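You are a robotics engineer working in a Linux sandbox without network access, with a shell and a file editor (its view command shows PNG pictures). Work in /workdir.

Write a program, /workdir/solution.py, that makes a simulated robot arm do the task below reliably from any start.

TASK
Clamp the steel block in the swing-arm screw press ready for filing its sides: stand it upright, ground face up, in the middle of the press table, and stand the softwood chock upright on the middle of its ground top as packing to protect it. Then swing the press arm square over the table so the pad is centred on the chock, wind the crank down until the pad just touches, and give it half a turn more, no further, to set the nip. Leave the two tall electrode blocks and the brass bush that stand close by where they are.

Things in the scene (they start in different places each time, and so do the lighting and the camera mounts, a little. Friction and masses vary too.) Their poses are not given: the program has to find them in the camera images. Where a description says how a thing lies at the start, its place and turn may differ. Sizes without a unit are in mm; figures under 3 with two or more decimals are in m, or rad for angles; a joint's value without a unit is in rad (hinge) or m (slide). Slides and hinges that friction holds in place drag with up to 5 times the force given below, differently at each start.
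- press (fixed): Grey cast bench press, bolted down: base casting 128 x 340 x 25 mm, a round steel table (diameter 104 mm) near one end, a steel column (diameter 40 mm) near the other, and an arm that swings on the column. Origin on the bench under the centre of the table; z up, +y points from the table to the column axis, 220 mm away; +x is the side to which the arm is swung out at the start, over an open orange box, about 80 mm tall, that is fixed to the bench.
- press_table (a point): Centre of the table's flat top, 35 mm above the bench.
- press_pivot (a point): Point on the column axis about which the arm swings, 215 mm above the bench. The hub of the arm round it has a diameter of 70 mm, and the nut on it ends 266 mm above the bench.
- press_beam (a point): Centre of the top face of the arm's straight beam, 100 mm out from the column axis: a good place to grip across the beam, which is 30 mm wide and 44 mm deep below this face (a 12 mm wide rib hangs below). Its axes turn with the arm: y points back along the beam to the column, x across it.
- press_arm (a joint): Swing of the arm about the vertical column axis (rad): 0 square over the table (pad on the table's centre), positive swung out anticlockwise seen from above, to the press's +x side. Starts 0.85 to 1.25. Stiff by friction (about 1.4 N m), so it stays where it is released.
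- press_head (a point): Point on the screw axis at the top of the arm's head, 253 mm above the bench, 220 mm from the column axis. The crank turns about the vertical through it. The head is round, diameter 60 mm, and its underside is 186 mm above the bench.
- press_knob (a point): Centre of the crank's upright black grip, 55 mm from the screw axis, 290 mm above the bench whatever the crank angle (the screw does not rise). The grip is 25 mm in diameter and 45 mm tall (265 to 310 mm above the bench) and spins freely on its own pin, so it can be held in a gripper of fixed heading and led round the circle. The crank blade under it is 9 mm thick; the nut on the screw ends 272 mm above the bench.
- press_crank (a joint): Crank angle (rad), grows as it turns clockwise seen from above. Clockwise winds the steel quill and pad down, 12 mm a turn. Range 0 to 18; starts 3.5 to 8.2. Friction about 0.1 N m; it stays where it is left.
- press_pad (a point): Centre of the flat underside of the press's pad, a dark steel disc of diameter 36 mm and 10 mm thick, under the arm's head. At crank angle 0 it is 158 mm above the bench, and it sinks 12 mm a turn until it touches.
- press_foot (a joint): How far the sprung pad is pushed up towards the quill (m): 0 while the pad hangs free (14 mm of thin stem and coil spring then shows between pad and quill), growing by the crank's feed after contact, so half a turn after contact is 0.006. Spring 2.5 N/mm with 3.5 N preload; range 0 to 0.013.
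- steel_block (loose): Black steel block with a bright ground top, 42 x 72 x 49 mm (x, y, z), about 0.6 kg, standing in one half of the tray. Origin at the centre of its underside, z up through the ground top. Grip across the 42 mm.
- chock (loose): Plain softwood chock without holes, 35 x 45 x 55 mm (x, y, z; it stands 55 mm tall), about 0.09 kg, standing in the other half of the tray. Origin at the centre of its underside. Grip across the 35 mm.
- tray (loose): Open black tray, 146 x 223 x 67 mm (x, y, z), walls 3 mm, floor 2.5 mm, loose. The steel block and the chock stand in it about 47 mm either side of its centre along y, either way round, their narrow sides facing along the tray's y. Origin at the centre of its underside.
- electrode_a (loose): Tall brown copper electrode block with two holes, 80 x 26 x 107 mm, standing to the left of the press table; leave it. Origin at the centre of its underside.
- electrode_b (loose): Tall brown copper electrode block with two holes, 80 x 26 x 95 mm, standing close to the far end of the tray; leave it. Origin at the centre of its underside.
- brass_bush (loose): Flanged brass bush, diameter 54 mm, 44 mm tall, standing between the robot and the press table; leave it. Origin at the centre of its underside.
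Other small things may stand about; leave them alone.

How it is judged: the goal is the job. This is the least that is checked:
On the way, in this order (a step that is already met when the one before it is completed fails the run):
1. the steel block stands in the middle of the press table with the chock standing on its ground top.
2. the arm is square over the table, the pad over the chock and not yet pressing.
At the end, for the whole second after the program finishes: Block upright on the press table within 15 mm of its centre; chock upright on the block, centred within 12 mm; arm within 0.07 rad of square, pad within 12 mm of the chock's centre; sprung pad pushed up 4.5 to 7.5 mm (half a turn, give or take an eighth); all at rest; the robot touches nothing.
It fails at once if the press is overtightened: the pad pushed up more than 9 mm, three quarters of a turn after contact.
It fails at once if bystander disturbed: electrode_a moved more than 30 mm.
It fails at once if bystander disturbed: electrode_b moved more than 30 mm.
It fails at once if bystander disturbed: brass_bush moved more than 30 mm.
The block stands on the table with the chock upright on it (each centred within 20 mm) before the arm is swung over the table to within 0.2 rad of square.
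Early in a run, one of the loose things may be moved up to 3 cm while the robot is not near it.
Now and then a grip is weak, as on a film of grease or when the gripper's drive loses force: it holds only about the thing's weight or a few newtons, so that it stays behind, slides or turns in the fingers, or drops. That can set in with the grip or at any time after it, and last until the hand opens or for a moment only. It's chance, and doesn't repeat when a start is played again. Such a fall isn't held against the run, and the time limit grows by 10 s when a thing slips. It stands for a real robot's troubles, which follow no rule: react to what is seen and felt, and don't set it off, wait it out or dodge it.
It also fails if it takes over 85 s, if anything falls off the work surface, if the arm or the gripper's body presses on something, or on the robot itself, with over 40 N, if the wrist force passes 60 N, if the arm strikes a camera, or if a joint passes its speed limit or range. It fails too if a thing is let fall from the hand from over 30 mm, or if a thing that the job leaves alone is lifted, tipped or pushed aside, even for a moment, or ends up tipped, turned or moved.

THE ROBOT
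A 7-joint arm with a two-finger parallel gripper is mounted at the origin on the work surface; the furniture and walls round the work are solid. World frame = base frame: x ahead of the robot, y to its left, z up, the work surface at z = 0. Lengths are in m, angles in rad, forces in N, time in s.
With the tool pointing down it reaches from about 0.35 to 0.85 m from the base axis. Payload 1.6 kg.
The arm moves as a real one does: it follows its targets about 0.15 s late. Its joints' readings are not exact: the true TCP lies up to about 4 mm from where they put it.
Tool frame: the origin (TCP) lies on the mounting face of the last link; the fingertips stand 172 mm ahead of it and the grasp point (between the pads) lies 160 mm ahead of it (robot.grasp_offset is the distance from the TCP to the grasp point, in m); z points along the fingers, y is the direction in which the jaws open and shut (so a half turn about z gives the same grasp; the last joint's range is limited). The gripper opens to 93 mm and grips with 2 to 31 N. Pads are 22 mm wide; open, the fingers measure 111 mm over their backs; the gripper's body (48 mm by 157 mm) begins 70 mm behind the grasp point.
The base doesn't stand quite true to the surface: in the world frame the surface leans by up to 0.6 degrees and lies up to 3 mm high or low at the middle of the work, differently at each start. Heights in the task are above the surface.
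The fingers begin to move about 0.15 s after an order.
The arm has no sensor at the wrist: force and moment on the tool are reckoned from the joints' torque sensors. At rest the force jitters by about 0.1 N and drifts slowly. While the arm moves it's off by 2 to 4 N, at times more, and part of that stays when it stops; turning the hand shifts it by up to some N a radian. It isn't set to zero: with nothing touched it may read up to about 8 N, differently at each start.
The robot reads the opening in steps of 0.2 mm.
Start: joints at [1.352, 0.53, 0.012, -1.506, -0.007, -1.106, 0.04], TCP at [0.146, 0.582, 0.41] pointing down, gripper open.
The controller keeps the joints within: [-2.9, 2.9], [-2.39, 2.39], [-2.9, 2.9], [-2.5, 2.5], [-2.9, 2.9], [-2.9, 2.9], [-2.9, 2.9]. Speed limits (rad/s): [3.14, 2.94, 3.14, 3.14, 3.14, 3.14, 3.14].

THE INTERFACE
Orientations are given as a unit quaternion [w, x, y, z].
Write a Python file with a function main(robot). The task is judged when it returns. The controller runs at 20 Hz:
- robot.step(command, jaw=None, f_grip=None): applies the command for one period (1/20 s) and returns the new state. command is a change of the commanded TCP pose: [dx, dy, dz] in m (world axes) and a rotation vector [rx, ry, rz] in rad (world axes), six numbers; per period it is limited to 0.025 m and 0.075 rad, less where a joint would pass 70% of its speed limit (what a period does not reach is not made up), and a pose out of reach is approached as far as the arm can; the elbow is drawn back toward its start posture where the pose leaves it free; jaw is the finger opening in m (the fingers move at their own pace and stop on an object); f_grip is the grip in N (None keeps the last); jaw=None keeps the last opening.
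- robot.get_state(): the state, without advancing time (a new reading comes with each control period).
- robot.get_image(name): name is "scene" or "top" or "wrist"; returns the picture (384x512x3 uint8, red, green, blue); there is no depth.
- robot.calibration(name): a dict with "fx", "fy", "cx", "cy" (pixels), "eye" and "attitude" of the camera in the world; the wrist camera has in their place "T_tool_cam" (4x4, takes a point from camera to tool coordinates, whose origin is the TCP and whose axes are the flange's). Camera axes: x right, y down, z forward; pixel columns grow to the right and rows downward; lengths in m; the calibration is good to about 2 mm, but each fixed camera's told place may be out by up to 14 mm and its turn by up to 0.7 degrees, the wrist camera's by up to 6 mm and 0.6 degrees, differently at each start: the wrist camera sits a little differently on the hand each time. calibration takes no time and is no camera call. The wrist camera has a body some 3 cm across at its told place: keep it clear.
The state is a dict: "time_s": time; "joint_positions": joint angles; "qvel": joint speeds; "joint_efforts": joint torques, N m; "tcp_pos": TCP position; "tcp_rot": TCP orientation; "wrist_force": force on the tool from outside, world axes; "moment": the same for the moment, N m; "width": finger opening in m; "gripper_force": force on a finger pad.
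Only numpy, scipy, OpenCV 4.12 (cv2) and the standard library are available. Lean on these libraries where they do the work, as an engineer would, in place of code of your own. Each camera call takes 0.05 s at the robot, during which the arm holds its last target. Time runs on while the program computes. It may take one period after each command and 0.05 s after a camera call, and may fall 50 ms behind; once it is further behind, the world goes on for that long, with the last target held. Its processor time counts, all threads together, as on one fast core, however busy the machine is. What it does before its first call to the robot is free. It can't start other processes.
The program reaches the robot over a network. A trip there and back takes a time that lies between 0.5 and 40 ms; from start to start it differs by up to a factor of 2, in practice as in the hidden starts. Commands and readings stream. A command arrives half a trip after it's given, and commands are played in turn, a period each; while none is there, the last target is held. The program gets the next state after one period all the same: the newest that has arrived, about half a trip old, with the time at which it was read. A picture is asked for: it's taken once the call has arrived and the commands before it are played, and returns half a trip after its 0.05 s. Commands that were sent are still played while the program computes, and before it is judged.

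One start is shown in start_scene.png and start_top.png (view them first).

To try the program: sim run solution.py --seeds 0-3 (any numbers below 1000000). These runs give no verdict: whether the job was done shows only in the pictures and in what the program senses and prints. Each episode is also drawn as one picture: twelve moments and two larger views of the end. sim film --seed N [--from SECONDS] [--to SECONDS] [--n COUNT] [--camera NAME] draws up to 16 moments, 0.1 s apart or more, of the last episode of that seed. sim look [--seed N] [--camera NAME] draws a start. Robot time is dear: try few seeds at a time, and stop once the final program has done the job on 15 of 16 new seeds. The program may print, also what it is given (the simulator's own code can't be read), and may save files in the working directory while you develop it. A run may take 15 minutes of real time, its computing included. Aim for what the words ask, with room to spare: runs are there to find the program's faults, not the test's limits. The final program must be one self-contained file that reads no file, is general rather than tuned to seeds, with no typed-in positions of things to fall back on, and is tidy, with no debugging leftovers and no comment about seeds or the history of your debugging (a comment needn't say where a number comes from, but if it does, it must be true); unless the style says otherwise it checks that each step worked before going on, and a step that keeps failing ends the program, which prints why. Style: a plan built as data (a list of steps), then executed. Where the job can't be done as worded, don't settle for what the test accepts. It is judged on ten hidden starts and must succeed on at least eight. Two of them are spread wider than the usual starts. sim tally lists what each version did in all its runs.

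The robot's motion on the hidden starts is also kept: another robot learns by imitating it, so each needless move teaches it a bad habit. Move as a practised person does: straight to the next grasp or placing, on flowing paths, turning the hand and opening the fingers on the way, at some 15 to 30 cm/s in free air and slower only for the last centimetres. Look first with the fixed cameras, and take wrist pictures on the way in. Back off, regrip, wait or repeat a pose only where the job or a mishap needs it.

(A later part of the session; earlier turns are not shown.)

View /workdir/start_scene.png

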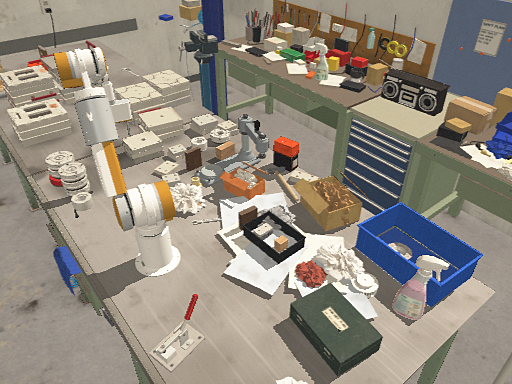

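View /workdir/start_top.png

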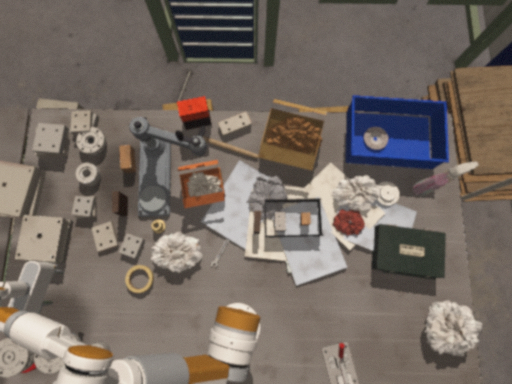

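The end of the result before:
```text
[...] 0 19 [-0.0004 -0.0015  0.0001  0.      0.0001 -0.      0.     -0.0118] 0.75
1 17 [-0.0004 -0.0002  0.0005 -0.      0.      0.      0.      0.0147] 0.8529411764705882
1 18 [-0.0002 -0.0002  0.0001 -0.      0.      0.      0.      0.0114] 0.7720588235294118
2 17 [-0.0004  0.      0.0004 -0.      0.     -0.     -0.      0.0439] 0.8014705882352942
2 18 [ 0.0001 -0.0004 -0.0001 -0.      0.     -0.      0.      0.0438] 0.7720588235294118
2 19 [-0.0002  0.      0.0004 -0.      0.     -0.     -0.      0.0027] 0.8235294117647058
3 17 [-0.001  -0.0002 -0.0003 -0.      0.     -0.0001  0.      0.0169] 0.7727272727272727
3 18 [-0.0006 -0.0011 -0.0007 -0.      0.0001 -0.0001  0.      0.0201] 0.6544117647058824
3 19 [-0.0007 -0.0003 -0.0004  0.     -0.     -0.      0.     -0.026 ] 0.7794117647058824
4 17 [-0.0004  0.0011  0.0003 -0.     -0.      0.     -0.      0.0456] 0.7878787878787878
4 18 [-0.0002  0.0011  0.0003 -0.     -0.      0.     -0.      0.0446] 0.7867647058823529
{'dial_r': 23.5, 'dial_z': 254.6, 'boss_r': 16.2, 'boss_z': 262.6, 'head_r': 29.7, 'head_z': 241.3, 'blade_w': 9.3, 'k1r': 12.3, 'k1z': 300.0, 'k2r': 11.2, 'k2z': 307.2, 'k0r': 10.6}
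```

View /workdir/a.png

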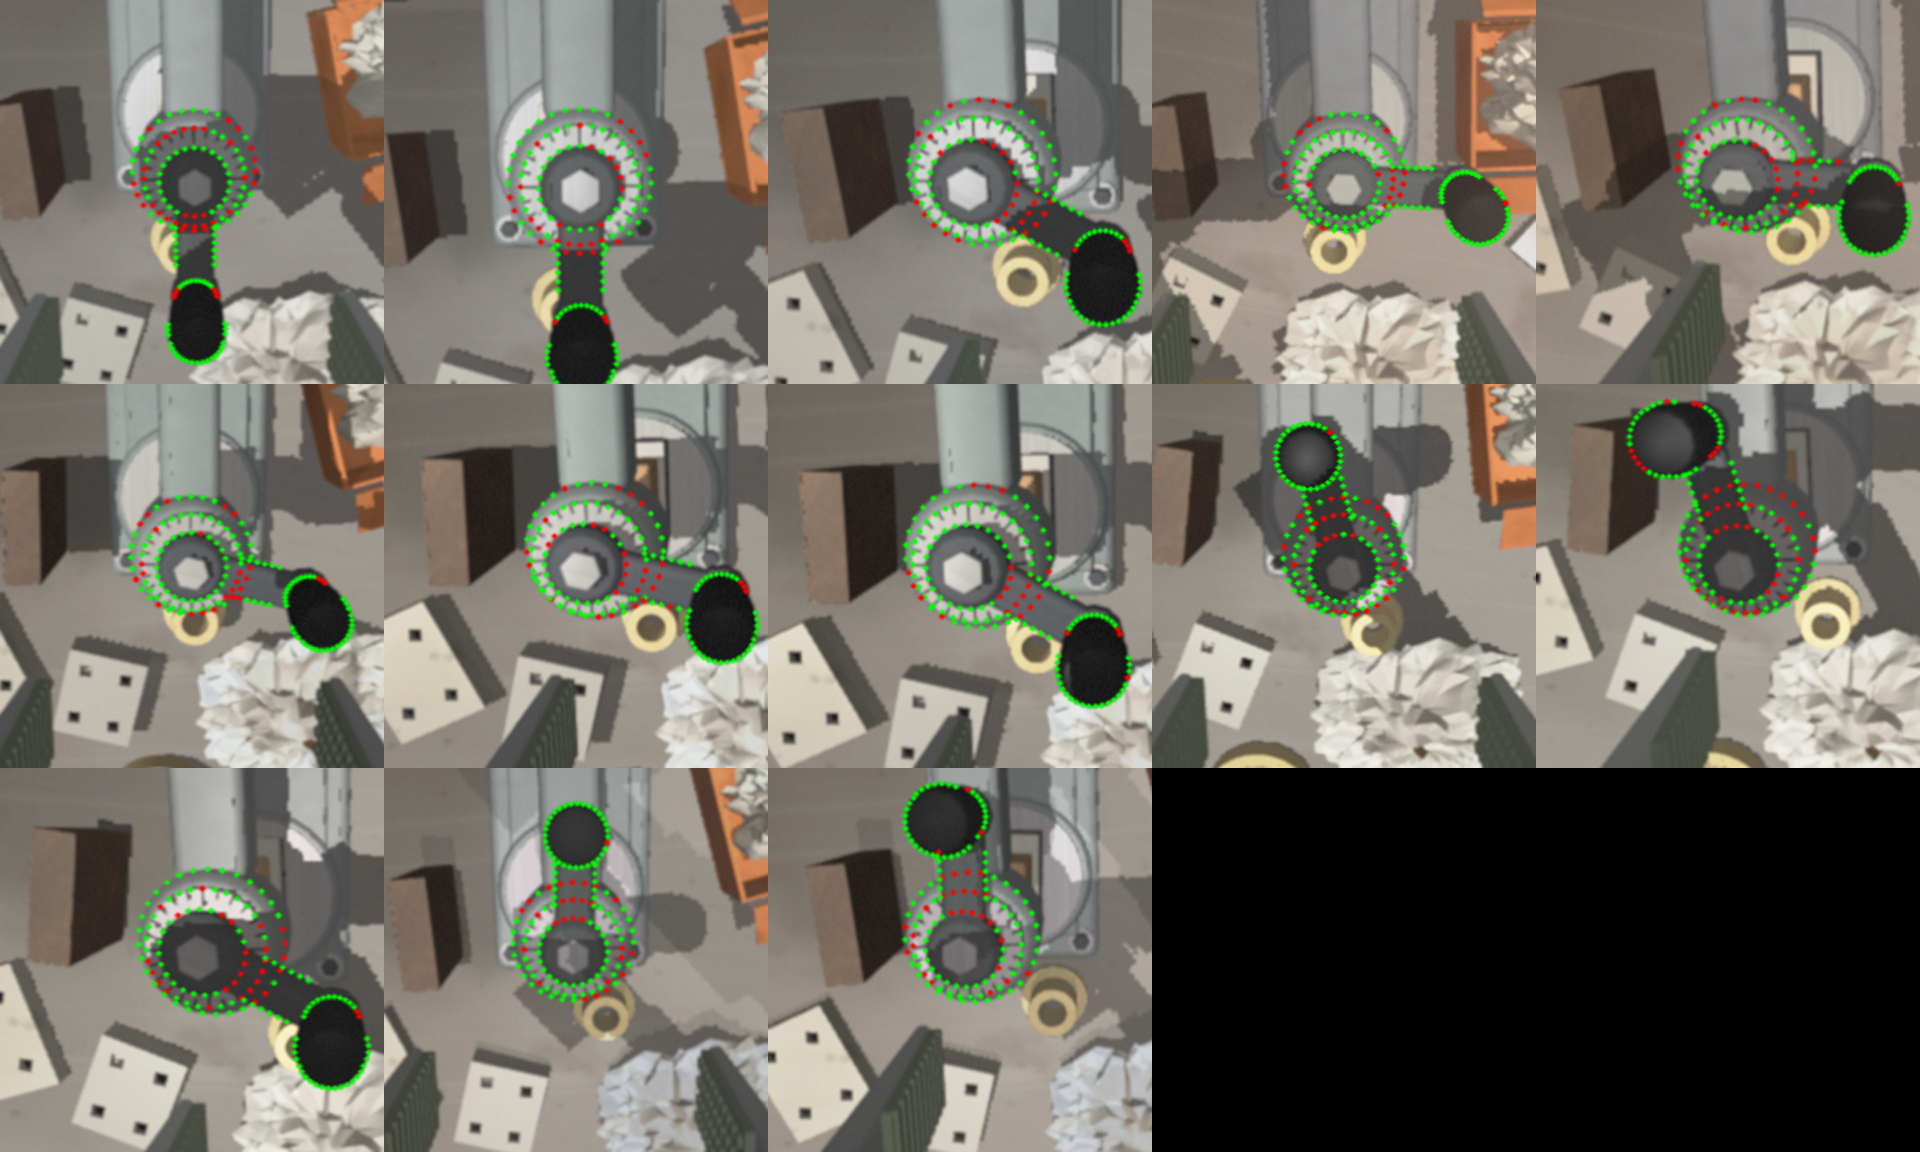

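```bash
cd /workdir; cp solution.py v1.py; python3 - <<'E'
s=open('solution.py').read()
a=s.index('# ---------------------------------------------------------------- the press')
head=s[:a]
head=head.replace('''class StepFailed(Exception):
    """A step did not have its effect."""
''','''class StepFailed(Exception):
    """A step did not have its effect. `resume` names the step to go back to, if not the usual one."""

    def __init__(self, reason, resume=None):
        super().__init__(reason)
        self.resume = resume
''').replace("from dataclasses import dataclass, field","from collections import Counter\nfrom dataclasses import dataclass\nfrom typing import Callable")
head=head.replace('''    in_view: float      # share of the edges that are in view
''','''    in_view: float      # share of the edges that are in view

    def holds(self, support):
        return self.support > support and self.in_view > 0.2
''')
tail='''# ---------------------------------------------------------------- the press

class Press:
    """The press as believed: origin (3), yaw, lean about x and y, arm angle and crank angle."""

    ORIGIN, YAW, ARM, CRANK = slice(0, 3), 3, 6, 7

    TABLE = circle((0, 0, 35), 52, 48, +1)
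    BASE = np.vstack([line((64, -50, 20), (64, 260, 20), 24), line((-64, 260, 20), (-64, -50, 20), 24),
                      line((-45, -63, 20), (45, -63, 20), 8)])
    COLUMN = np.vstack([circle((0, 220, 260), 14, 12, -1), circle((0, 220, 245), 34, 24)])
    HUB = np.vstack([circle((0, 0, 255), 21, 24, +1), circle((0, 0, 245), 34, 24)])
    BEAM = np.vstack([line((14.5, -185, 234), (14.5, -40, 234), 20),
                      line((-14.5, -40, 234), (-14.5, -185, 234), 20)])
    HEAD = circle((0, -220, 241), 29.7, 24)
    DIAL = np.vstack([circle((0, -220, 254.6), 23.5, 24, +1), circle((0, -220, 262.6), 16.2, 24, -1)])
    BLADE = np.vstack([line((20, -9.3, 262), (42, -9.3, 262), 6, -1), line((42, 9.3, 262), (20, 9.3, 262), 6, -1)])
    KNOB = np.vstack([circle((55, 0, z), radius, 24, -1) for z, radius in ((270, 10.6), (300, 12.3), (307, 11.2))])
    KNOB_CORE = np.vstack([grid(6 * MM, 3 * MM) + (CRANK_LENGTH, 0, z) for z in (0.285, 0.3)])

    def __init__(self, view):
        """Find the press in the overhead picture."""
        self.values = np.zeros(8)
        self.cov = spread(0.015, 0.015, 0.004, 0.03, 0.005, 0.005, 0.05, 0.3)
        self.crank_about = np.mean(CRANK_START)     # settles which turn the crank is in
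        body, slack = np.vstack([self.BASE, self.COLUMN]), grid(3 * MM, 3 * MM)
        found = []
        for disc in spot_discs(view):
            origin = at_height(disc, 0)
            score, yaw, _ = search(lambda a, shifts: view.match(moved(body, rot_z(a), origin), shifts),
                                   fan(np.pi, 0.035), slack)
            found.append((score, *origin, yaw))
        score, *self.values[:4] = max(found)
        if score < 0.3:
            raise StepFailed("the press is not to be seen")
        arm = self.model(arm=[self.BEAM, self.HEAD])
        _, self.values[self.ARM], _ = search(lambda a, shifts: view.match(arm(self.changed(self.ARM, a)), shifts),
                                             np.mean(ARM_START) + fan(0.45, 0.015), slack)
        _, self.values[self.CRANK], _ = self.search_crank(view, 0.08, slack)

    @staticmethod
    def frames(values):
        """Poses (turn, shift) of the base, of the arm at the column and of the crank at the screw."""
        yaw, lean_x, lean_y, swing, crank = values[3:]
        base = rot_vec((lean_x, lean_y, 0)) @ rot_z(yaw)
        arm, column = base @ rot_z(swing), values[:3] + ARM_LENGTH * base[:, 1]
        return {"base": (base, values[:3]), "arm": (arm, column),
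                "crank": (arm @ rot_z(-crank), column - ARM_LENGTH * arm[:, 1])}

    def point(self, part, point, values=None):
        turn, shift = self.frames(self.values if values is None else values)[part]
        return np.array(point) @ turn.T + shift

    def model(self, **parts):
        """The function that places the given edges of each part, for given values."""
        def edges(values):
            frames = self.frames(values)
            return np.vstack([moved(np.vstack(parts[name]), *frames[name]) for name in parts])
        return edges

    def changed(self, index, amount):
        values = self.values.copy()
        values[index] += amount
        return values

    @property
    def table(self):
        return self.point("base", (0, 0, TABLE_TOP))

    @property
    def head(self):
        return self.point("crank", (0, 0, BEAM_TOP))

    @property
    def square(self):
        """The heading from the table to the column."""
        return wrap(self.values[self.YAW] + TURN / 4)

    def ground(self, point):
        """The height of what lies under a point: the table, the base casting or the bench."""
        x, y, _ = (point - self.values[self.ORIGIN]) @ rot_z(self.values[self.YAW]) / MM
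        return self.values[2] + (TABLE_TOP if np.hypot(x, y) < 52 else 25 * MM if abs(x) < 64 and y > -64 else 0)

    def turned_to(self, index, angle):
        """Note that a joint was led to an angle, which the next picture has to confirm."""
        self.values[index] = angle
        self.cov[index, index] += 0.03 ** 2
        if index == self.CRANK:
            self.crank_about = angle

    def update(self, view, model, start):
        """Refine the belief, allowing for the error in the camera's pose in this picture."""
        cov = self.cov + spread(0.002, 0.002, 0.0015, 0.003, 0.002, 0.002, 0.002, 0.01)
        fit = refine(view, model, start, self.values, cov)
        dbg('press', fit.values, fit.support, fit.in_view)
        if fit.holds(0.4):
            self.values, self.cov = fit.values, fit.cov
        return fit.holds(0.4)

    def look_at_table(self, view, reach):
        table, shifts = self.model(base=[self.TABLE]), grid(reach, 1.5 * MM)
        shift = shifts[view.match(table(self.values), shifts).argmax()]
        return self.update(view, table, self.changed(self.ORIGIN, shift))

    def look_at_arm(self, view):
        arm = self.model(arm=[self.HUB, self.BEAM, self.HEAD, self.DIAL])
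        _, swing, shift = search(lambda a, shifts: view.match(arm(self.changed(self.ARM, a)), shifts),
                                 fan(0.12, 0.008), grid(12 * MM, 2 * MM))
        # A sideways shift of the column is a turn of the press about its table.
        turn = -(shift @ rot_z(self.values[self.YAW]))[0] / ARM_LENGTH
        start = self.changed([self.YAW, self.ARM], [turn, swing - turn])
        start[self.ORIGIN] += heading(self.square) * (shift @ heading(self.square))
        return self.update(view, self.model(base=[self.TABLE], arm=[self.HUB, self.BEAM, self.HEAD, self.DIAL]), start)

    def crank_edges(self, view, values):
        """The blade and the knob's outline as the camera sees it."""
        pixels = view.project(self.point("crank", self.KNOB[:, :3], values))
        return np.vstack([self.BLADE, self.KNOB[cv2.convexHull(np.float32(pixels), returnPoints=False).ravel()]])

    def search_crank(self, view, step, shifts):
        def score(angle, shifts):
            values = np.r_[self.values[:self.CRANK], angle]
            edges = moved(self.crank_edges(view, values), *self.frames(values)["crank"])
            core = sample(view.rgb, view.shifted(self.point("crank", self.KNOB_CORE, values), shifts)).max(2)
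            return view.match(edges, shifts) + 0.5 * ((core > 0) * np.clip((110 - core) / 80, 0, 1)).mean(1)
        return search(score, self.crank_about + fan(np.pi, step), shifts)

    def look_at_crank(self, view):
        top, shifts = self.model(arm=[self.HEAD, self.DIAL]), grid(20 * MM, 1 * MM)
        shift = shifts[view.match(top(self.values), shifts).argmax()]
        swing = (shift @ self.frames(self.values)["arm"][0])[0] / ARM_LENGTH
        if not self.update(view, self.model(arm=[self.BEAM, self.HEAD, self.DIAL]), self.changed(self.ARM, swing)):
            return False
        score, angle, _ = self.search_crank(view, 0.06, grid(1.5 * MM, 1.5 * MM))
        dbg('crank', score, angle)
        if score < 0.5:
            return False
        self.turned_to(self.CRANK, angle)
        crank = self.crank_edges(view, self.values)
        return self.update(view, self.model(arm=[self.HEAD, self.DIAL], crank=[crank]), self.values)


# ---------------------------------------------------------------- the loose things

@dataclass
class Thing:
    """An upright box. A pose is the centre of its top, the heading of its long side and its pitch."""
    name: str
    length: float
    width: float
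    height: float
    grip: float
    wooden: bool
    pose: np.ndarray = None
    in_hand: np.ndarray = None      # its pose in the hand frame
    seen: bool = False              # by the wrist camera, where it now stands
    astray: bool = False            # it has left the place where it stood at the start

    @staticmethod
    def turn(pose):
        return rot_z(pose[3]) @ rot_vec((0, pose[4], 0))

    def edges(self, pose, eye):
        """The edges that show from the eye, in the thing's own frame."""
        eye = (eye - pose[:3]) @ self.turn(pose) / MM
        half, height = np.array([self.length, self.width]) / 2 / MM - 0.4 * self.wooden, self.height / MM
        turns = [rot_z(k * TURN / 4) for k in range(4)]
        shows = [(eye @ turn)[0] - half[k % 2] > 0.05 * eye[2] for k, turn in enumerate(turns)]
        dark_sides = int(not self.wooden)
        edges = [] if self.wooden else [circle((x, 4, 0), 2.2, 6, -1) for x in (-18.2, 18.2)]
        for k, turn in enumerate(turns):
            out, along, count = half[k % 2], half[1 - k % 2], 14 if k % 2 else 10
            face = [line((out, 2 - along, 0), (out, along - 2, 0), count, dark_sides * shows[k])]
            if shows[k]:
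                face.append(line((out, 2 - along, -height), (out, along - 2, -height), count // 2, -dark_sides))
                if not shows[k - 1]:
                    face.append(line((out, -along, -4), (out, -along, 4 - height), 3, -dark_sides))
                if not shows[k - 3]:
                    face.append(line((out, along, 4 - height), (out, along, -4), 3, -dark_sides))
            edges.append(moved(np.vstack(face), turn, 0))
        return np.vstack(edges)

    def corners(self, pose):
        signs = np.array([(x, y, z) for x in (-0.53, 0.53) for y in (-0.53, 0.53) for z in (-1.03, 0.03)])
        return signs * (self.length, self.width, self.height) @ self.turn(pose).T + pose[:3]

    def locate(self, view, guesses, shifts, sigmas=(0.01, 0.01, 0.002, 0.1, 0.003)):
        """Fit the thing, starting from the best of the guessed poses under the best of the shifts."""
        if not self.seen and not self.wooden:       # the block's holes lie to one side
            guesses = guesses + [pose + (0, 0, 0, np.pi, 0) for pose in guesses]

        def score(pose, shifts):
            turn = self.turn(pose)
            total = view.match(moved(self.edges(pose, view.eye), turn, pose[:3]), shifts)
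            if self.wooden:
                top = grid(0.4, 0.2) * (self.length, self.width, 0) @ turn.T + pose[:3]
                total += 0.5 * sample(view.wood, view.shifted(top, shifts)).mean(1)
            return total

        best, pose, shift = search(score, guesses, shifts)
        start = pose + np.r_[shift, 0, 0]
        edges = self.edges(start, view.eye)
        fit = refine(view, lambda v: moved(edges, self.turn(v), v[:3]), start, start, spread(*sigmas))
        dbg('thing', self.name, best, fit.values, shift, fit.support, fit.in_view)
        return fit

    def look(self, view, reach, turn_reach):
        """Look for the thing standing near where it is believed to be."""
        guesses = [self.pose + (0, 0, 0, turn, 0) for turn in fan(turn_reach, 0.06)]
        fit = self.locate(view, guesses, grid(reach, 1.5 * MM))
        if fit.holds(0.5):
            self.pose, self.seen = fit.values, True
        return fit.holds(0.5)

    def look_in_hand(self, view):
        """See how the thing sits between the fingers: it can slide along the pads and pitch."""
        shifts = np.array([(x, 0, z) for x in fan(20 * MM, 1 * MM) for z in np.arange(-26, 7, 2) * MM])
        guesses = [self.in_hand + (0, 0, 0, 0, pitch) for pitch in fan(0.2, 0.1)]
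        fit = self.locate(view, guesses, shifts, (0.01, 0.001, 0.004, 0.005, 0.05))
        if fit.holds(0.5):
            self.in_hand, self.seen = fit.values, True
        return fit.holds(0.5)

    def hang(self):
        """How far the lowest corner is below the grasp point."""
        pitch = self.in_hand[4]
        return self.height * np.cos(pitch) + self.length / 2 * abs(np.sin(pitch)) - self.in_hand[2]


def fit_tray(view, tray, reach):
    """Fit the tray's rim: the side of each wall that faces away from the camera."""
    eye = (view.eye - tray[:3]) @ rot_z(tray[3])
    walls = []
    for k in range(4):
        turn = rot_z(k * TURN / 4)
        out, along = TRAY[k % 2] / 2 / MM, TRAY[1 - k % 2] / 2 / MM - 6
        out, polarity = (out, -1) if (eye @ turn)[0] < out * MM else (out - 3, +1)
        walls.append(moved(line((out, -along, 66), (out, along, 66), 16, polarity), turn, 0))

    def rim(pose):
        return moved(np.vstack(walls), rot_z(pose[3]), pose[:3])

    score, turn, shift = search(lambda a, shifts: view.match(rim(tray + (0, 0, 0, a)), shifts),
                            fan(0.15, 0.025), grid(reach, 2.5 * MM))
    start = tray + np.r_[shift, turn]
    fit = refine(view, rim, start, start, spread(0.01, 0.01, 0.002, 0.05))
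    dbg('tray', score, fit.values, fit.values - tray, fit.support, fit.in_view)
    return fit


# ---------------------------------------------------------------- paths

def rounded(start, waypoints, end):
    """A dense path past (point, rounding) waypoints, with each corner cut by a parabola."""
    path, u = [start], np.linspace(0, 1, 24)[:, None]
    for (corner, rounding), (after, next_rounding) in zip(waypoints, waypoints[1:] + [(end, 0)]):
        back, ahead = path[-1] - corner, after - corner
        entry = corner + back * rounding / max(np.linalg.norm(back), rounding)
        leave = corner + ahead * rounding / max(np.linalg.norm(ahead), rounding + next_rounding)
        path.extend((1 - u) ** 2 * entry + 2 * u * (1 - u) * corner + u ** 2 * leave)
    return np.array(path + [end])


def ease(u):
    u = np.clip(u, 0, 1)
    return u * u * (3 - 2 * u)


class Course:
    """A path resampled by length, with the speed that its bends and its end allow."""

    def __init__(self, path, speed=CRUISE, creep=0.0):
        lengths = np.r_[0, np.cumsum(np.linalg.norm(np.diff(path, axis=0), axis=1) + 1e-9)]
        self.length = lengths[-1]
        self.marks, step = np.linspace(0, self.length, int(self.length / 0.004) + 3, retstep=True)
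        self.points = np.stack([np.interp(self.marks, lengths, column) for column in path.T], 1)
        bend = np.linalg.norm(np.gradient(np.gradient(self.points, step, axis=0), step, axis=0), axis=1)
        limit = np.minimum(speed, np.sqrt(1.3 * ACCELERATION / (bend + 1e-6)))
        limit = np.minimum(limit, CREEP + 4 * np.maximum(self.length - creep - self.marks, 0))
        braking = limit ** 2 + 2 * ACCELERATION * self.marks
        self.limit = np.sqrt(np.minimum.accumulate(braking[::-1])[::-1] - 2 * ACCELERATION * self.marks)

    def point(self, mark):
        return np.array([np.interp(mark, self.marks, column) for column in self.points.T])

    def speed(self, mark):
        return np.interp(mark, self.marks, self.limit)

    def nearest(self, point):
        return self.marks[np.linalg.norm(self.points - point, axis=1).argmin()]


# ---------------------------------------------------------------- the robot

def finger_edges():
    """The outline of the fully open fingers in the tool frame."""
    edges = []
    for side, pad in ((-1, 45.85), (1, 46.55)):
        for a, b in (((8.3, pad, 166.6), (-8.3, pad, 166.6)), ((-10.3, pad, 163.6), (-10.3, pad, 130.6)),
                     ((9, 55.1, 115), (9, 52.35, 165))):
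            edges.append(line(np.multiply(a, (1, side, 1)), np.multiply(b, (1, side, 1)), 14, -side))
    return np.vstack(edges)


class Hand:
    """The robot as a hand that points down. A pose is the grasp point and the heading of the camera's side."""

    def __init__(self, robot):
        self.robot = robot
        self.state = robot.get_state()
        self.lens = robot.calibration("wrist")
        self.mount = np.zeros(6)        # correction to the told place and turn of the camera
        self.finger_pictures = []
        self.tcp = np.array(self.state["tcp_pos"])
        self.attitude = Rotation.from_quat(self.state["tcp_rot"], scalar_first=True)
        self.target = self.pose
        self.velocity = np.zeros(4)
        self.jaw, self.grip = FULL_OPENING, None

    @property
    def pose(self):
        axes = Rotation.from_quat(self.state["tcp_rot"], scalar_first=True).as_matrix()
        return np.r_[self.state["tcp_pos"] + self.robot.grasp_offset * axes[:, 2], bearing(axes[:, 0])]

    @property
    def force(self):
        return np.array(self.state["wrist_force"])

    @property
    def width(self):
        return self.state["width"]

    def step(self, target):
        self.velocity, self.target = (target - self.target) / PERIOD, np.array(target)
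        tcp = target[:3] + self.robot.grasp_offset * UP
        attitude = Rotation.from_matrix(rot_z(target[3]) @ FLIP)
        command = np.r_[tcp - self.tcp, (attitude * self.attitude.inv()).as_rotvec()]
        self.tcp, self.attitude = tcp, attitude
        self.state = self.robot.step(command, jaw=self.jaw, f_grip=self.grip)

    def hold(self, periods=1):
        for _ in range(periods):
            self.step(self.target)

    def brake(self):
        while np.linalg.norm(self.velocity[:3]) > 0.03:
            self.step(self.target + 0.6 * self.velocity * PERIOD)
        self.hold()

    def yield_to_contact(self):
        """Take the target back to where the hand is, so that it stops pressing."""
        self.step(np.r_[self.pose[:3], self.target[3]])
        self.velocity = np.zeros(4)

    def travel(self, course, yaw, aim=None, cues=(), until=None, turning=(0, 0), force_limit=30):
        """Follow a course, turning to `yaw` except over the first and last `turning` lengths.

        aim() gives the present belief of the end pose, to which the course is bent on the way.
        Each cue (mark, action) is run once past its mark, which counts from the end if negative.
        Returns True at the end of the course, or False as soon as until(length to go) is true.
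        """
        first_yaw, planned, free = self.target[3], np.r_[course.points[-1], yaw], self.force
        cues = sorted(((mark % course.length, action) for mark, action in cues), key=lambda cue: cue[0])
        turn_length = max(course.length - sum(turning), 0.01)
        turn_speed = TURN_RATE * turn_length / (1.5 * abs(yaw - first_yaw) + 1e-6)
        eased, bent, most = np.zeros(4), np.zeros(4), np.array([0.008, 0.008, 0.008, 0.025])
        mark = pace = 0.0
        while True:
            wanted = aim() - planned if aim else np.zeros(4)
            eased += np.clip(0.45 * (wanted - eased), -most, most)
            bent += 0.45 * (eased - bent)
            off = np.linalg.norm((wanted - bent) * (1, 1, 1, 0.04))
            limit = course.speed(mark + 0.5 * pace * PERIOD)
            if off > 4 * MM:        # line up before going down beside things
                limit = min(limit, max(course.length - mark - 0.05, 0) / 0.3)
            if turning[0] <= mark < turning[0] + turn_length:
                limit = min(limit, turn_speed)
            pace = np.clip(limit, pace - 2 * ACCELERATION * PERIOD, pace + ACCELERATION * PERIOD)
            mark = min(mark + pace * PERIOD, course.length)
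            turned = first_yaw + (yaw - first_yaw) * ease((mark - turning[0]) / turn_length)
            self.step(np.r_[course.point(mark), turned] + bent)
            if np.linalg.norm(self.force - free) > force_limit:
                self.yield_to_contact()
                raise StepFailed("the hand ran into something")
            if until and until(course.length - mark):
                return False
            if cues and mark >= cues[0][0]:
                cues.pop(0)[1]()
            elif mark >= course.length and off < 0.5 * MM:
                return True

    def rise_to(self, z):
        if z > self.target[2] + MM:
            self.travel(Course(np.array([self.target[:3], at_height(self.target, z)])), self.target[3])

    def close(self, width, grip):
        """Shut the fingers; true if they stop on something of the given width and press on it."""
        self.jaw, self.grip = 0.0, grip
        self.hold(5)
        for _ in range(30):
            before = self.width
            self.hold()
            if abs(self.width - before) < 0.3 * MM:
                break
        dbg('close', self.width, self.state['gripper_force'])
        return self.grips(width) and self.state["gripper_force"] > 0.5 * grip

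    def grips(self, width):
        return abs(self.width - width) < 4 * MM

    def open(self, opening):
        """Open the fingers, and wait until they are clear of what they held."""
        clear = min(self.width + 6 * MM, opening - 2 * MM)
        self.jaw = opening
        for _ in range(20):
            self.hold()
            if self.width > clear:
                break

    def camera(self, mount):
        told = np.array(self.lens["T_tool_cam"])
        return told[:3, 3] + mount[:3], told[:3, :3] @ rot_vec(mount[3:])

    def calibrate(self, image):
        """Find how the camera sits on the hand from the open fingers, in the mean of the pictures so far."""
        self.finger_pictures.append(np.float32(image))
        eye, axes = self.camera(np.zeros(6))
        view = View(sum(self.finger_pictures) / len(self.finger_pictures), self.lens, eye, axes)
        fingers = finger_edges()

        def model(mount):
            true_eye, true_axes = self.camera(mount)
            turn = axes @ true_axes.T
            return moved(fingers, turn, eye - turn @ true_eye)

        shifts = np.vstack([grid(8 * MM, 1 * MM) + z * UP for z in fan(7.5 * MM, 1.5 * MM)])
        start = np.r_[-shifts[view.match(fingers, shifts).argmax()], 0, 0, 0]
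        fit = refine(view, model, start, np.zeros(6), spread(*[0.003] * 3, *[0.004] * 3))
        dbg('mount', fit.values * 1e3, fit.support)
        if fit.holds(0.5):
            self.mount = fit.values

    def look(self):
        """Take a wrist picture; returns it in the world frame and in the upright hand frame."""
        before = self.state
        image = self.robot.get_image("wrist")
        self.state = after = self.robot.get_state()
        if len(self.finger_pictures) < 3 and self.width > FULL_OPENING - MM:
            self.calibrate(image)
        share = 1 - PICTURE_AGE / max(after["time_s"] - before["time_s"], 0.04)
        first, last = (Rotation.from_quat(state["tcp_rot"], scalar_first=True) for state in (before, after))
        tool = rot_vec(share * (last * first.inv()).as_rotvec()) @ first.as_matrix()
        tcp = before["tcp_pos"] + share * np.subtract(after["tcp_pos"], before["tcp_pos"])
        eye, axes = self.camera(self.mount)
        view = View(image, self.lens, tcp + tool @ eye, tool @ axes)
        local = view.in_frame(tool @ FLIP, tcp + self.robot.grasp_offset * tool[:, 2])
        dbg('look', view, local, before, after, self.mount)
        for side in (-1, 1):
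            local.hide(np.array([(x, side * (self.width / 2 + y * MM), z * MM) for x in (-0.012, 0.012)
                                 for y, z in ((-1, -9), (8, -9), (-1, 58), (11, 58))]))
        local.hide(np.array([(x, y, 0.056) for x in (-0.03, 0.012) for y in (-0.09, 0.09)]))
        return view, local


# ---------------------------------------------------------------- the job

class Job:
    GRASP_HEIGHT = 34 * MM      # of the grasp point above a thing's underside
    CARRY_HEIGHT = 160 * MM     # of the grasp point: the load clears the electrodes
    HEAD_BERTH = 190 * MM       # hand to screw axis: the camera clears the knob
    OVER_KNOB = 380 * MM
    BEAM_RADIUS = 118 * MM      # as far out as the gripper's body clears the knob
    PLAY = 28 * MM              # by which the fingers open wider than what they take

    def __init__(self, robot):
        self.robot = robot
        self.hand = Hand(robot)
        self.block = Thing("block", 72 * MM, 42 * MM, 49 * MM, grip=31, wooden=False)
        self.chock = Thing("chock", 45 * MM, 35 * MM, 55 * MM, grip=25, wooden=True)
        self.press = self.tray = self.chock_side = None
        self.table_seen = False

    def survey(self):
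        """Find the press, the tray and the chock's half of it in the overhead picture."""
        lens = self.robot.calibration("top")
        view = View(self.robot.get_image("top"), lens, np.array(lens["eye"]),
                    Rotation.from_quat(lens["attitude"], scalar_first=True).as_matrix())
        self.hand.look()
        self.press, self.tray = Press(view), spot_tray(view)
        handy = self.press.square + 0.3 * bearing(self.tray)
        self.tray[3] = handy + wrap(self.tray[3] - handy, np.pi)
        self.chock_side = 1
        self.sort_out_tray(view)
        dbg('survey', self.press.values, self.tray, self.chock_side)

    def slot(self, thing, side):
        middle = self.tray[:3] + side * TRAY_SLOT * heading(self.tray[3] + TURN / 4)
        return np.r_[middle + (TRAY_FLOOR + thing.height) * UP, self.tray[3], 0]

    def sort_out_tray(self, view):
        """The chock is in the half that shows more wood, and the block in the other."""
        wood = {side: sample(view.wood, view.project(self.slot(self.chock, side)[:3] + grid(0.04, 0.003))).mean()
                for side in (1, -1)}
        dbg('wood', wood)
        if wood[-self.chock_side] > wood[self.chock_side] + 0.01:
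            self.chock_side *= -1
        self.chock.pose = self.slot(self.chock, self.chock_side)
        self.block.pose = self.slot(self.block, -self.chock_side)

    def round_the_head(self, start, end, z):
        """The waypoints, if any, that lead past the swung-out head on the robot's side."""
        out = heading(self.press.square)
        gate = at_height(self.press.head - self.HEAD_BERTH * out, z)
        (a, p), (b, q) = (((point - gate) @ rot_z(self.press.square))[1::-1] for point in (start, end))
        return [(gate, 0.15)] if a * b < 0 and (p * b - q * a) / (b - a) > 0 else []

    # -------- block and chock

    def grasp_pose(self, thing):
        near = self.hand_yaw_for(thing)
        return np.r_[thing.pose[:3] + (self.GRASP_HEIGHT - thing.height) * UP, near + wrap(thing.pose[3] - near, np.pi)]

    def hand_yaw_for(self, thing):
        return self.hand.target[3] if thing.astray else self.tray[3]

    def pick(self, thing):
        hand, press = self.hand, self.press
        if thing.astray:
            self.find_again(thing)
        else:
            thing.pose, thing.seen = self.slot(thing, self.chock_side * (1 if thing.wooden else -1)), False

        def look_at_table():
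            before = press.table
            self.table_seen = press.look_at_table(hand.look()[0], 0.04)
            drift = at_height(press.table - before, 0)      # the overhead camera's error
            self.tray[:3] += drift
            thing.pose[:3] += drift

        def look_from_afar():
            view = hand.look()[0]
            hand.step(hand.target + 0.0 * hand.velocity * PERIOD) if False else None
            fit = fit_tray(view, self.tray, 0.045)
            if fit.holds(0.4):
                self.tray = fit.values
            if thing is self.block:
                self.sort_out_tray(view)
            else:
                thing.pose = self.slot(thing, self.chock_side)
            thing.look(view, 0.036, 0.24)
            hand.jaw = thing.width + self.PLAY + (0 if thing.seen else 12 * MM)

        def look_closely():
            thing.look(hand.look()[0], *((0.006, 0.06) if thing.seen else (0.018, 0.18)))

        here, end = hand.target[:3], self.grasp_pose(thing)
        over = end[:3] + 0.21 * UP
        cues = [(-0.085, look_closely)]
        if thing.astray:
            hand.jaw = thing.width + self.PLAY
            course = Course(rounded(here, [(at_height(end, here[2] - 0.02), 0.06)], end[:3]))
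        elif not self.table_seen:
            lookout = at_height(press.table - 0.08 * heading(press.square), 0.33)
            course = Course(rounded(here, [(lookout, 0.2), *self.round_the_head(lookout, over, 0.32), (over, 0.13)], end[:3]))
            cues += [(course.nearest(lookout), look_at_table), (-0.19, look_from_afar)]
        else:
            course = Course(rounded(here, [(at_height(here, max(here[2], 0.19)), 0.07),
                                           *self.round_the_head(here, over, 0.22), (over, 0.13)], end[:3]))
            cues += [(-0.19, look_from_afar)]
        hand.travel(course, end[3], lambda: self.grasp_pose(thing), cues, turning=(0.05, 0.1 if thing.astray else 0.2))
        thing.astray = True
        if not self.take_hold(thing.width, thing.grip):
            raise StepFailed(f"the fingers have no hold of the {thing.name}")
        thing.in_hand = np.array([0, 0, thing.height - self.GRASP_HEIGHT, wrap(thing.pose[3] - hand.target[3]), 0])

    def take_hold(self, width, grip):
        """Close the fingers, a second time if they are on the thing but the grip is weak."""
        for _ in range(2):
            if self.hand.close(width, grip):
                return True
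            missed = not self.hand.grips(width)
            self.hand.open(min(max(width, self.hand.width) + self.PLAY, FULL_OPENING))
            if missed:
                break
        return False

    def find_again(self, thing):
        """Look from above for a thing that was missed or dropped, round where it was last known."""
        hand = self.hand
        hand.jaw = FULL_OPENING
        here, above = hand.target[:3], at_height(thing.pose, 0.23)
        hand.travel(Course(rounded(here, [(at_height(here, max(here[2], 0.2)), 0.06)], above)), hand.target[3])
        hand.hold(3)
        view = hand.look()[0]
        shifts = grid(0.1, 2 * MM)
        levels = {self.press.ground(above + shift) for shift in grid(0.1, 0.02)}
        thing.seen = False
        fits = [thing.locate(view, [np.r_[at_height(above, z + thing.height), yaw, 0] for yaw in np.arange(0, np.pi, 0.08)],
                             shifts, (0.01, 0.01, 0.005, 0.1, 0.003)) for z in levels]
        fit = max(fits, key=lambda fit: fit.support)
        if not fit.holds(0.5):
            raise StepFailed(f"the {thing.name} is not to be seen standing upright")
        thing.pose, thing.seen = fit.values, True

    def seat(self, thing):
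        return self.press.table if thing is self.block else self.block.pose[:3]

    def place(self, thing):
        hand, press = self.hand, self.press
        search_depth, forces, trail = 12 * MM, [], []

        def end_pose():
            middle = thing.in_hand[:3] - thing.turn(thing.in_hand)[:, 2] * thing.height / 2
            point = self.seat(thing) - rot_z(press.square) @ at_height(middle, 0)
            return np.r_[point + (thing.hang() - search_depth) * UP, press.square]

        def look_at_load():
            thing.look_in_hand(hand.look()[1])

        def look_at_seat():
            view, local = hand.look()
            thing.look_in_hand(local)
            local.hide(thing.corners(thing.in_hand))
            if thing is self.block:
                press.look_at_table(view, 0.012 if self.table_seen else 0.04)
            else:
                self.block.look(view, 0.012, 0.06)

        def lost_or_down(to_go):
            trail.append(hand.pose)
            forces.append(hand.force[2])
            if not hand.grips(thing.width):
                hand.brake()
                thing.pose[:3] = 2 * trail[-1][:3] - trail[max(len(trail) - 2, 0)][:3]
                raise StepFailed(f"the {thing.name} slipped out of the fingers")
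            return to_go < 0.045 and forces[-1] - np.median(forces[-14:]) > 6

        here, end = hand.target[:3], end_pose()
        above = at_height(end, max(self.CARRY_HEIGHT, end[2] + 0.07))
        waypoints = [(at_height(here, max(self.CARRY_HEIGHT, here[2] + 0.04)), 0.05),
                     *self.round_the_head(here, above, self.CARRY_HEIGHT), (above, 0.05)]
        course = Course(rounded(here, waypoints, end[:3]), creep=search_depth + 2 * MM)
        cues = [(0.06, look_at_load), (-0.08, look_at_seat)]
        touched = not hand.travel(course, end[3], end_pose, cues, lost_or_down, turning=(0.09, 0.1))
        dbg('touch', touched, hand.pose - end_pose() - (0, 0, search_depth, 0))
        hand.yield_to_contact()
        thing.pose = np.r_[self.seat(thing) + thing.height * UP, hand.target[3] + thing.in_hand[3], 0]
        hand.open(thing.width + self.PLAY)
        hand.hold()
        if not thing.look(hand.look()[0], 0.012, 0.06):
            raise StepFailed(f"the {thing.name} is not to be seen standing in its place")
        if flat(thing.pose[:3] - self.seat(thing)) > 8 * MM:
            raise StepFailed(f"the {thing.name} stands off centre")

    # -------- arm and crank

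    def swing(self):
        hand, press = self.hand, self.press
        sightings = []

        def grasp():
            point = press.point("arm", (0, -self.BEAM_RADIUS, BEAM_TOP - 12 * MM))
            return np.r_[point, press.square + press.values[Press.ARM]]

        def look():
            view = hand.look()[0]
            view.hide(np.vstack([self.block.corners(self.block.pose), self.chock.corners(self.chock.pose)]))
            sightings.append(press.look_at_arm(view))
            if len(sightings) == 2 and not any(sightings):
                raise StepFailed("the press arm is not to be seen")

        here, end = hand.target[:3], grasp()
        hand.jaw = BEAM_WIDTH + self.PLAY + 6 * MM
        course = Course(rounded(here, [(at_height(here, 0.37), 0.13), (at_height(end, 0.37), 0.08)], end[:3]))
        hand.travel(course, end[3], grasp, [(-0.18, look), (-0.08, look)], turning=(0.06, 0.09))
        if not self.take_hold(BEAM_WIDTH, 31):
            raise StepFailed("the fingers have no hold of the beam")

        start, free, angle = hand.target, hand.force, press.values[Press.ARM]
        column = press.point("arm", (0, 0, BEAM_TOP - 12 * MM))
        radius = start[:3] - column
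        for u in np.r_[np.linspace(0, 1, int(14 + 22 * abs(angle)))[1:], 1, 1, 1]:
            turn = -angle * ease(u)
            hand.step(np.r_[column + rot_z(turn) @ radius, start[3] + turn])
            press.values[Press.ARM] = angle + wrap(bearing(hand.pose[:3] - column) - bearing(radius))
            dbg('swing', turn, (hand.force - free) @ rot_z(hand.pose[3]), hand.width, hand.state['moment'][2])
            if np.linalg.norm(hand.force - free) > 52:
                hand.yield_to_contact()
                hand.open(BEAM_WIDTH + self.PLAY)
                raise StepFailed("the arm is too stiff to swing")
            if not hand.grips(BEAM_WIDTH):
                hand.brake()
                hand.open(BEAM_WIDTH + self.PLAY)
                raise StepFailed("the beam forced the fingers open")
        press.turned_to(Press.ARM, 0.0)
        hand.open(BEAM_WIDTH + self.PLAY)

    def wind(self):
        hand, press = self.hand, self.press
        stack_top = TABLE_TOP + self.block.height + self.chock.height
        touch = (PAD_AT_ZERO - stack_top) / FEED
        goal = touch + TURN / 2
        sightings = []

        def grasp(angle=None):
            values = press.values if angle is None else np.r_[press.values[:Press.CRANK], angle]
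            return np.r_[press.point("crank", (CRANK_LENGTH, 0, KNOB_TOP - 15 * MM), values), press.square]

        def look():
            sightings.append(press.look_at_crank(hand.look()[0]))
            if len(sightings) == 2 and not sightings[-1]:
                raise StepFailed("the crank is not to be seen")
            if sightings[-1] and press.values[Press.CRANK] < touch and abs(press.values[Press.ARM]) > 0.03:
                raise StepFailed("the arm is not square over the table", resume="swing the arm over the table")

        def knob_lost(to_go):
            press.crank_about = goal - to_go / CRANK_LENGTH
            dbg('wind', press.crank_about, (hand.force - free) @ rot_z(hand.pose[3]), hand.width)
            return not hand.grips(KNOB_WIDTH)

        here, end = hand.target[:3], grasp()
        course = Course(rounded(here, [(at_height(here, self.OVER_KNOB), 0.05), (at_height(end, self.OVER_KNOB), 0.05)], end[:3]))
        hand.travel(course, end[3], grasp, [(-0.095, look), (-0.05, look)])
        if not self.take_hold(KNOB_WIDTH, 15):
            raise StepFailed("the fingers have no hold of the knob")
        free = hand.force
        ring = np.array([grasp(angle)[:3] for angle in np.linspace(press.values[Press.CRANK], goal, 400)])
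        wound = hand.travel(Course(ring + hand.target[:3] - ring[0], speed=0.15), hand.target[3], until=knob_lost)
        press.turned_to(Press.CRANK, press.crank_about)
        hand.open(KNOB_WIDTH + self.PLAY)
        if not wound:
            raise StepFailed("the knob slipped out of the fingers")
        hand.rise_to(KNOB_TOP + 0.05)
        if not press.look_at_crank(hand.look()[0]):
            raise StepFailed("the crank is not to be seen")
        if abs(press.values[Press.CRANK] - goal) > 0.3:
            raise StepFailed("the crank is not at the half turn")


@dataclass
class Step:
    name: str
    action: Callable
    arguments: tuple = ()
    resume: str = None      # the step to go back to if this one fails; by default itself


def execute(plan, hand):
    names, failures, index = [step.name for step in plan], Counter(), 0
    while index < len(plan):
        step = plan[index]
        dbg('step', step.name)
        try:
            step.action(*step.arguments)
            index += 1
        except StepFailed as failure:
            hand.brake()
            failures[step.name] += 1
            if failures[step.name] >= TRIES:
                print(f"Giving up: cannot {step.name}: {failure}.")
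                return
            print(f"Could not {step.name}: {failure}. Trying again.")
            index = names.index(failure.resume or step.resume or step.name)
    print("Done: the block is clamped.")


def main(robot):
    job = Job(robot)
    plan = [
        Step("find the press and the tray", job.survey),
        Step("pick up the block", job.pick, (job.block,)),
        Step("stand the block on the table", job.place, (job.block,), resume="pick up the block"),
        Step("pick up the chock", job.pick, (job.chock,)),
        Step("stand the chock on the block", job.place, (job.chock,), resume="pick up the chock"),
        Step("swing the arm over the table", job.swing),
        Step("wind the pad down and set the nip", job.wind),
    ]
    execute(plan, job.hand)
    return job
'''
tail=tail.replace("            hand.step(hand.target + 0.0 * hand.velocity * PERIOD) if False else None\n","")
head=head.replace("CRANK_LENGTH = 55","ARM_START = (0.85, 1.25)\nBEAM_WIDTH = 30 * MM\nKNOB_WIDTH = 25 * MM\nCRANK_LENGTH = 55").replace("FULL_OPENING = 0.093","CREEP = 0.018\nTURN_RATE = 1.2\nFULL_OPENING = 0.093\nPICTURE_AGE = 0.06\nTRIES = 4")
head=head.replace('''    def in_frame(self''','''    @cached_property
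    def wood(self):
        """1 for the colour of softwood, lit or shaded, falling to 0 for other colours."""
        r, g, b = cv2.split(self.rgb + 4)
        warmth, hue = (r - b) / (r + b), (g - b) / np.maximum(r - b, 1)
        return np.clip((warmth - 0.12) / 0.1, 0, 1) * np.clip((0.3 - abs(hue - 0.55)) / 0.1, 0, 1)

    def in_frame(self''').replace("from typing","from functools import cached_property\nfrom typing")
i=head.index('def woodness'); j=head.index('class View'); head=head[:i]+head[j:]
open('solution.py','w').write(head+tail)
E
cat > t6.py <<'E'
from nip import *
from scipy.spatial.transform import Rotation as Ro
import time
truth={0:7.85,1:6.35,2:6.48,3:4.45,4:4.7}
for s in range(5):
    R=rec(f'{s}_0'); c=R['cal']['top']
    t=time.time();p=S.Press(S.View(R['pics'][0][1],c,c['eye'],Ro.from_quat(c['attitude'],scalar_first=True).as_matrix())); print(s,truth[s],p.values,time.time()-t)
    L={l[2]:l for l in R['log'] if l[1]=='look'}
    S.dbg=lambda *a: print('   ',*a) if a[0]!='fit' else None
    p.look_at_table(view(R,L[2]),.04)
    for k in (13,15): v=view(R,L[k]); t=time.time(); p.look_at_arm(v); print(time.time()-t)
    p.turned_to(6,0)
    for k in (17,18): v=view(R,L[k]); t=time.time(); p.look_at_crank(v); print(time.time()-t)
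    S.dbg=lambda *a:None
E
python3 t6.py
```

```text
0 7.85 [ 0.51   0.336  0.    -1.575  0.     0.     1.095  7.85 ] 0.64815354347229
    press [ 0.4943  0.328  -0.0001 -1.575  -0.0001 -0.0001  1.095   7.85  ] 0.9583333333333334 1.0
    press [ 0.4946  0.3268 -0.0005 -1.5709 -0.0003 -0.0006  1.0964  7.85  ] 0.5480225988700564 0.8509615384615384
0.06002926826477051
    press [ 0.4952  0.327  -0.0008 -1.5687 -0.0008 -0.0025  1.0949  7.85  ] 0.45161290322580644 0.7451923076923077
0.06692385673522949
    press [ 0.4953  0.3288 -0.0003 -1.5668 -0.0001 -0.0027 -0.0066  7.85  ] 0.6122448979591837 0.875
    crank 1.4146643 7.89
    press [ 0.4951  0.3286  0.0006 -1.5663  0.0005 -0.0028 -0.0071  7.8556] 0.6160714285714286 1.0
0.14922595024108887
    press [ 0.495   0.3288 -0.0003 -1.5647  0.0013 -0.0031 -0.0056  7.8585] 0.5714285714285714 0.75
    crank 1.4115076 7.89
    press [ 0.4951  0.3286 -0.0011 -1.564   0.0023 -0.0035 -0.006   7.8662] 0.7321428571428571 1.0
0.15777802467346191
1 6.35 [ 0.47   0.336  0.    -1.4    0.     0.     1.2    6.65 ] 0.5462667942047119
    press [ 0.4808  0.3095 -0.0032 -1.4     0.0003  0.0004  1.2     6.65  ] 1.0 1.0
    press [ 0.4799  0.3111 -0.0017 -1.371  -0.0004  0.0081  1.1613  6.65  ] 0.6611111111111111 0.8653846153846154
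0.05748486518859863
    press [ 0.4791  0.3127 -0.0017 -1.3719 -0.0029  0.0091  1.1604  6.65  ] 0.49673202614379086 0.7355769230769231
0.06592583656311035
    press [ 0.4793  0.3108 -0.0022 -1.3745 -0.0036  0.0094  0.0006  6.65  ] 0.7653061224489796 0.875
    crank 1.0896981 6.39
    press [ 0.4791  0.311  -0.0026 -1.3751 -0.0044  0.0096  0.0011  6.3736] 0.8482142857142857 1.0
0.17001008987426758
    press [ 0.4792  0.311  -0.0033 -1.3743 -0.0042  0.0096  0.0021  6.3749] 0.6145833333333334 0.8571428571428571
    crank 1.2434429 6.39
    press [ 0.4791  0.311  -0.0038 -1.3739 -0.0038  0.0101  0.0019  6.3709] 0.7142857142857143 1.0
0.1267104148864746
2 6.48 [ 0.478  0.34   0.    -1.645  0.     0.     1.2    6.65 ] 0.4800107479095459
    press [ 0.466   0.3201 -0.0004 -1.645   0.0001  0.0001  1.2     6.65  ] 1.0 1.0
    press [ 0.4635  0.322   0.0008 -1.6346  0.0005 -0.      1.1908  6.65  ] 0.5837837837837838 0.8894230769230769
0.0411989688873291
    press [ 0.4621  0.3258  0.0004 -1.6393 -0.0019 -0.0001  1.1897  6.65  ] 0.6121212121212121 0.7932692307692307
0.04161858558654785
    press [ 0.4613  0.3246  0.0005 -1.6398 -0.0014 -0.0003  0.0044  6.65  ] 0.673469387755102 0.875
    crank 1.3104887 6.569999999999999
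    press [ 0.4611  0.3247  0.     -1.6403 -0.0019  0.      0.005   6.538 ] 0.8035714285714286 1.0
0.11514544486999512
    press [ 0.4612  0.3234 -0.0013 -1.6415 -0.002   0.0004  0.0046  6.5371] 0.648936170212766 0.8392857142857143
    crank 1.2855712 6.569999999999999
    press [ 0.4609  0.3238 -0.0026 -1.6418 -0.0028  0.001   0.0052  6.5354] 0.7053571428571429 1.0
0.11255478858947754
3 4.45 [ 0.454  0.316  0.    -1.47   0.     0.     1.17   4.57 ] 0.5063338279724121
    press [ 0.4521  0.3202 -0.0032 -1.47    0.0002  0.0002  1.17    4.57  ] 0.9375 1.0
    press [ 0.4501  0.322  -0.0022 -1.4942  0.0015 -0.0016  1.219   4.57  ] 0.6793478260869565 0.8846153846153846
0.058120012283325195
    press [ 0.4511  0.3221 -0.0032 -1.4954  0.0008 -0.0003  1.2197  4.57  ] 0.6516129032258065 0.7451923076923077
0.05929422378540039
    press [ 0.4508  0.3221 -0.0029 -1.4949  0.0011 -0.0006  0.005   4.57  ] 0.5204081632653061 0.875
    crank 1.0692091 4.47
    press [ 0.4504  0.322  -0.0034 -1.4948  0.0014 -0.0012  0.0049  4.4674] 0.6481481481481481 1.0
0.14909863471984863
    press [ 0.451   0.3221 -0.0038 -1.4929  0.0016 -0.0012  0.008   4.4706] 0.53125 0.8571428571428571
    crank 0.94414645 4.47
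    press [ 0.4508  0.3219 -0.0043 -1.493   0.0014 -0.0021  0.0081  4.4725] 0.6071428571428571 1.0
0.11235570907592773
4 4.7 [ 0.47   0.344  0.    -1.68   0.     0.     1.125  4.73 ] 0.4314754009246826
    press [ 0.4805  0.3317 -0.002  -1.68    0.0002  0.0004  1.125   4.73  ] 0.9375 1.0
    press [ 0.4787  0.3329 -0.0016 -1.6284 -0.0026 -0.0015  1.0684  4.73  ] 0.5664739884393064 0.8317307692307693
0.04215049743652344
    press [ 0.4791  0.3327 -0.0016 -1.624  -0.0029 -0.0008  1.0668  4.73  ] 0.391812865497076 0.8221153846153846
0.04100465774536133
    press [ 0.4793  0.3353 -0.0016 -1.6263 -0.0029 -0.0017 -0.0078  4.73  ] 0.6938775510204082 0.875
    crank 1.220905 4.77
    press [ 0.4796  0.335  -0.001  -1.6264 -0.0028 -0.0002 -0.0075  4.7615] 0.7314814814814815 1.0
0.10622644424438477
    press [ 0.479   0.3353 -0.001  -1.6264 -0.0027 -0.0004 -0.0078  4.7613] 0.6145833333333334 0.8571428571428571
    crank 1.2530568 4.77
    press [ 0.4793  0.3352 -0.0003 -1.6262 -0.0023  0.0012 -0.0078  4.7654] 0.7142857142857143 1.0
0.1254122257232666
```

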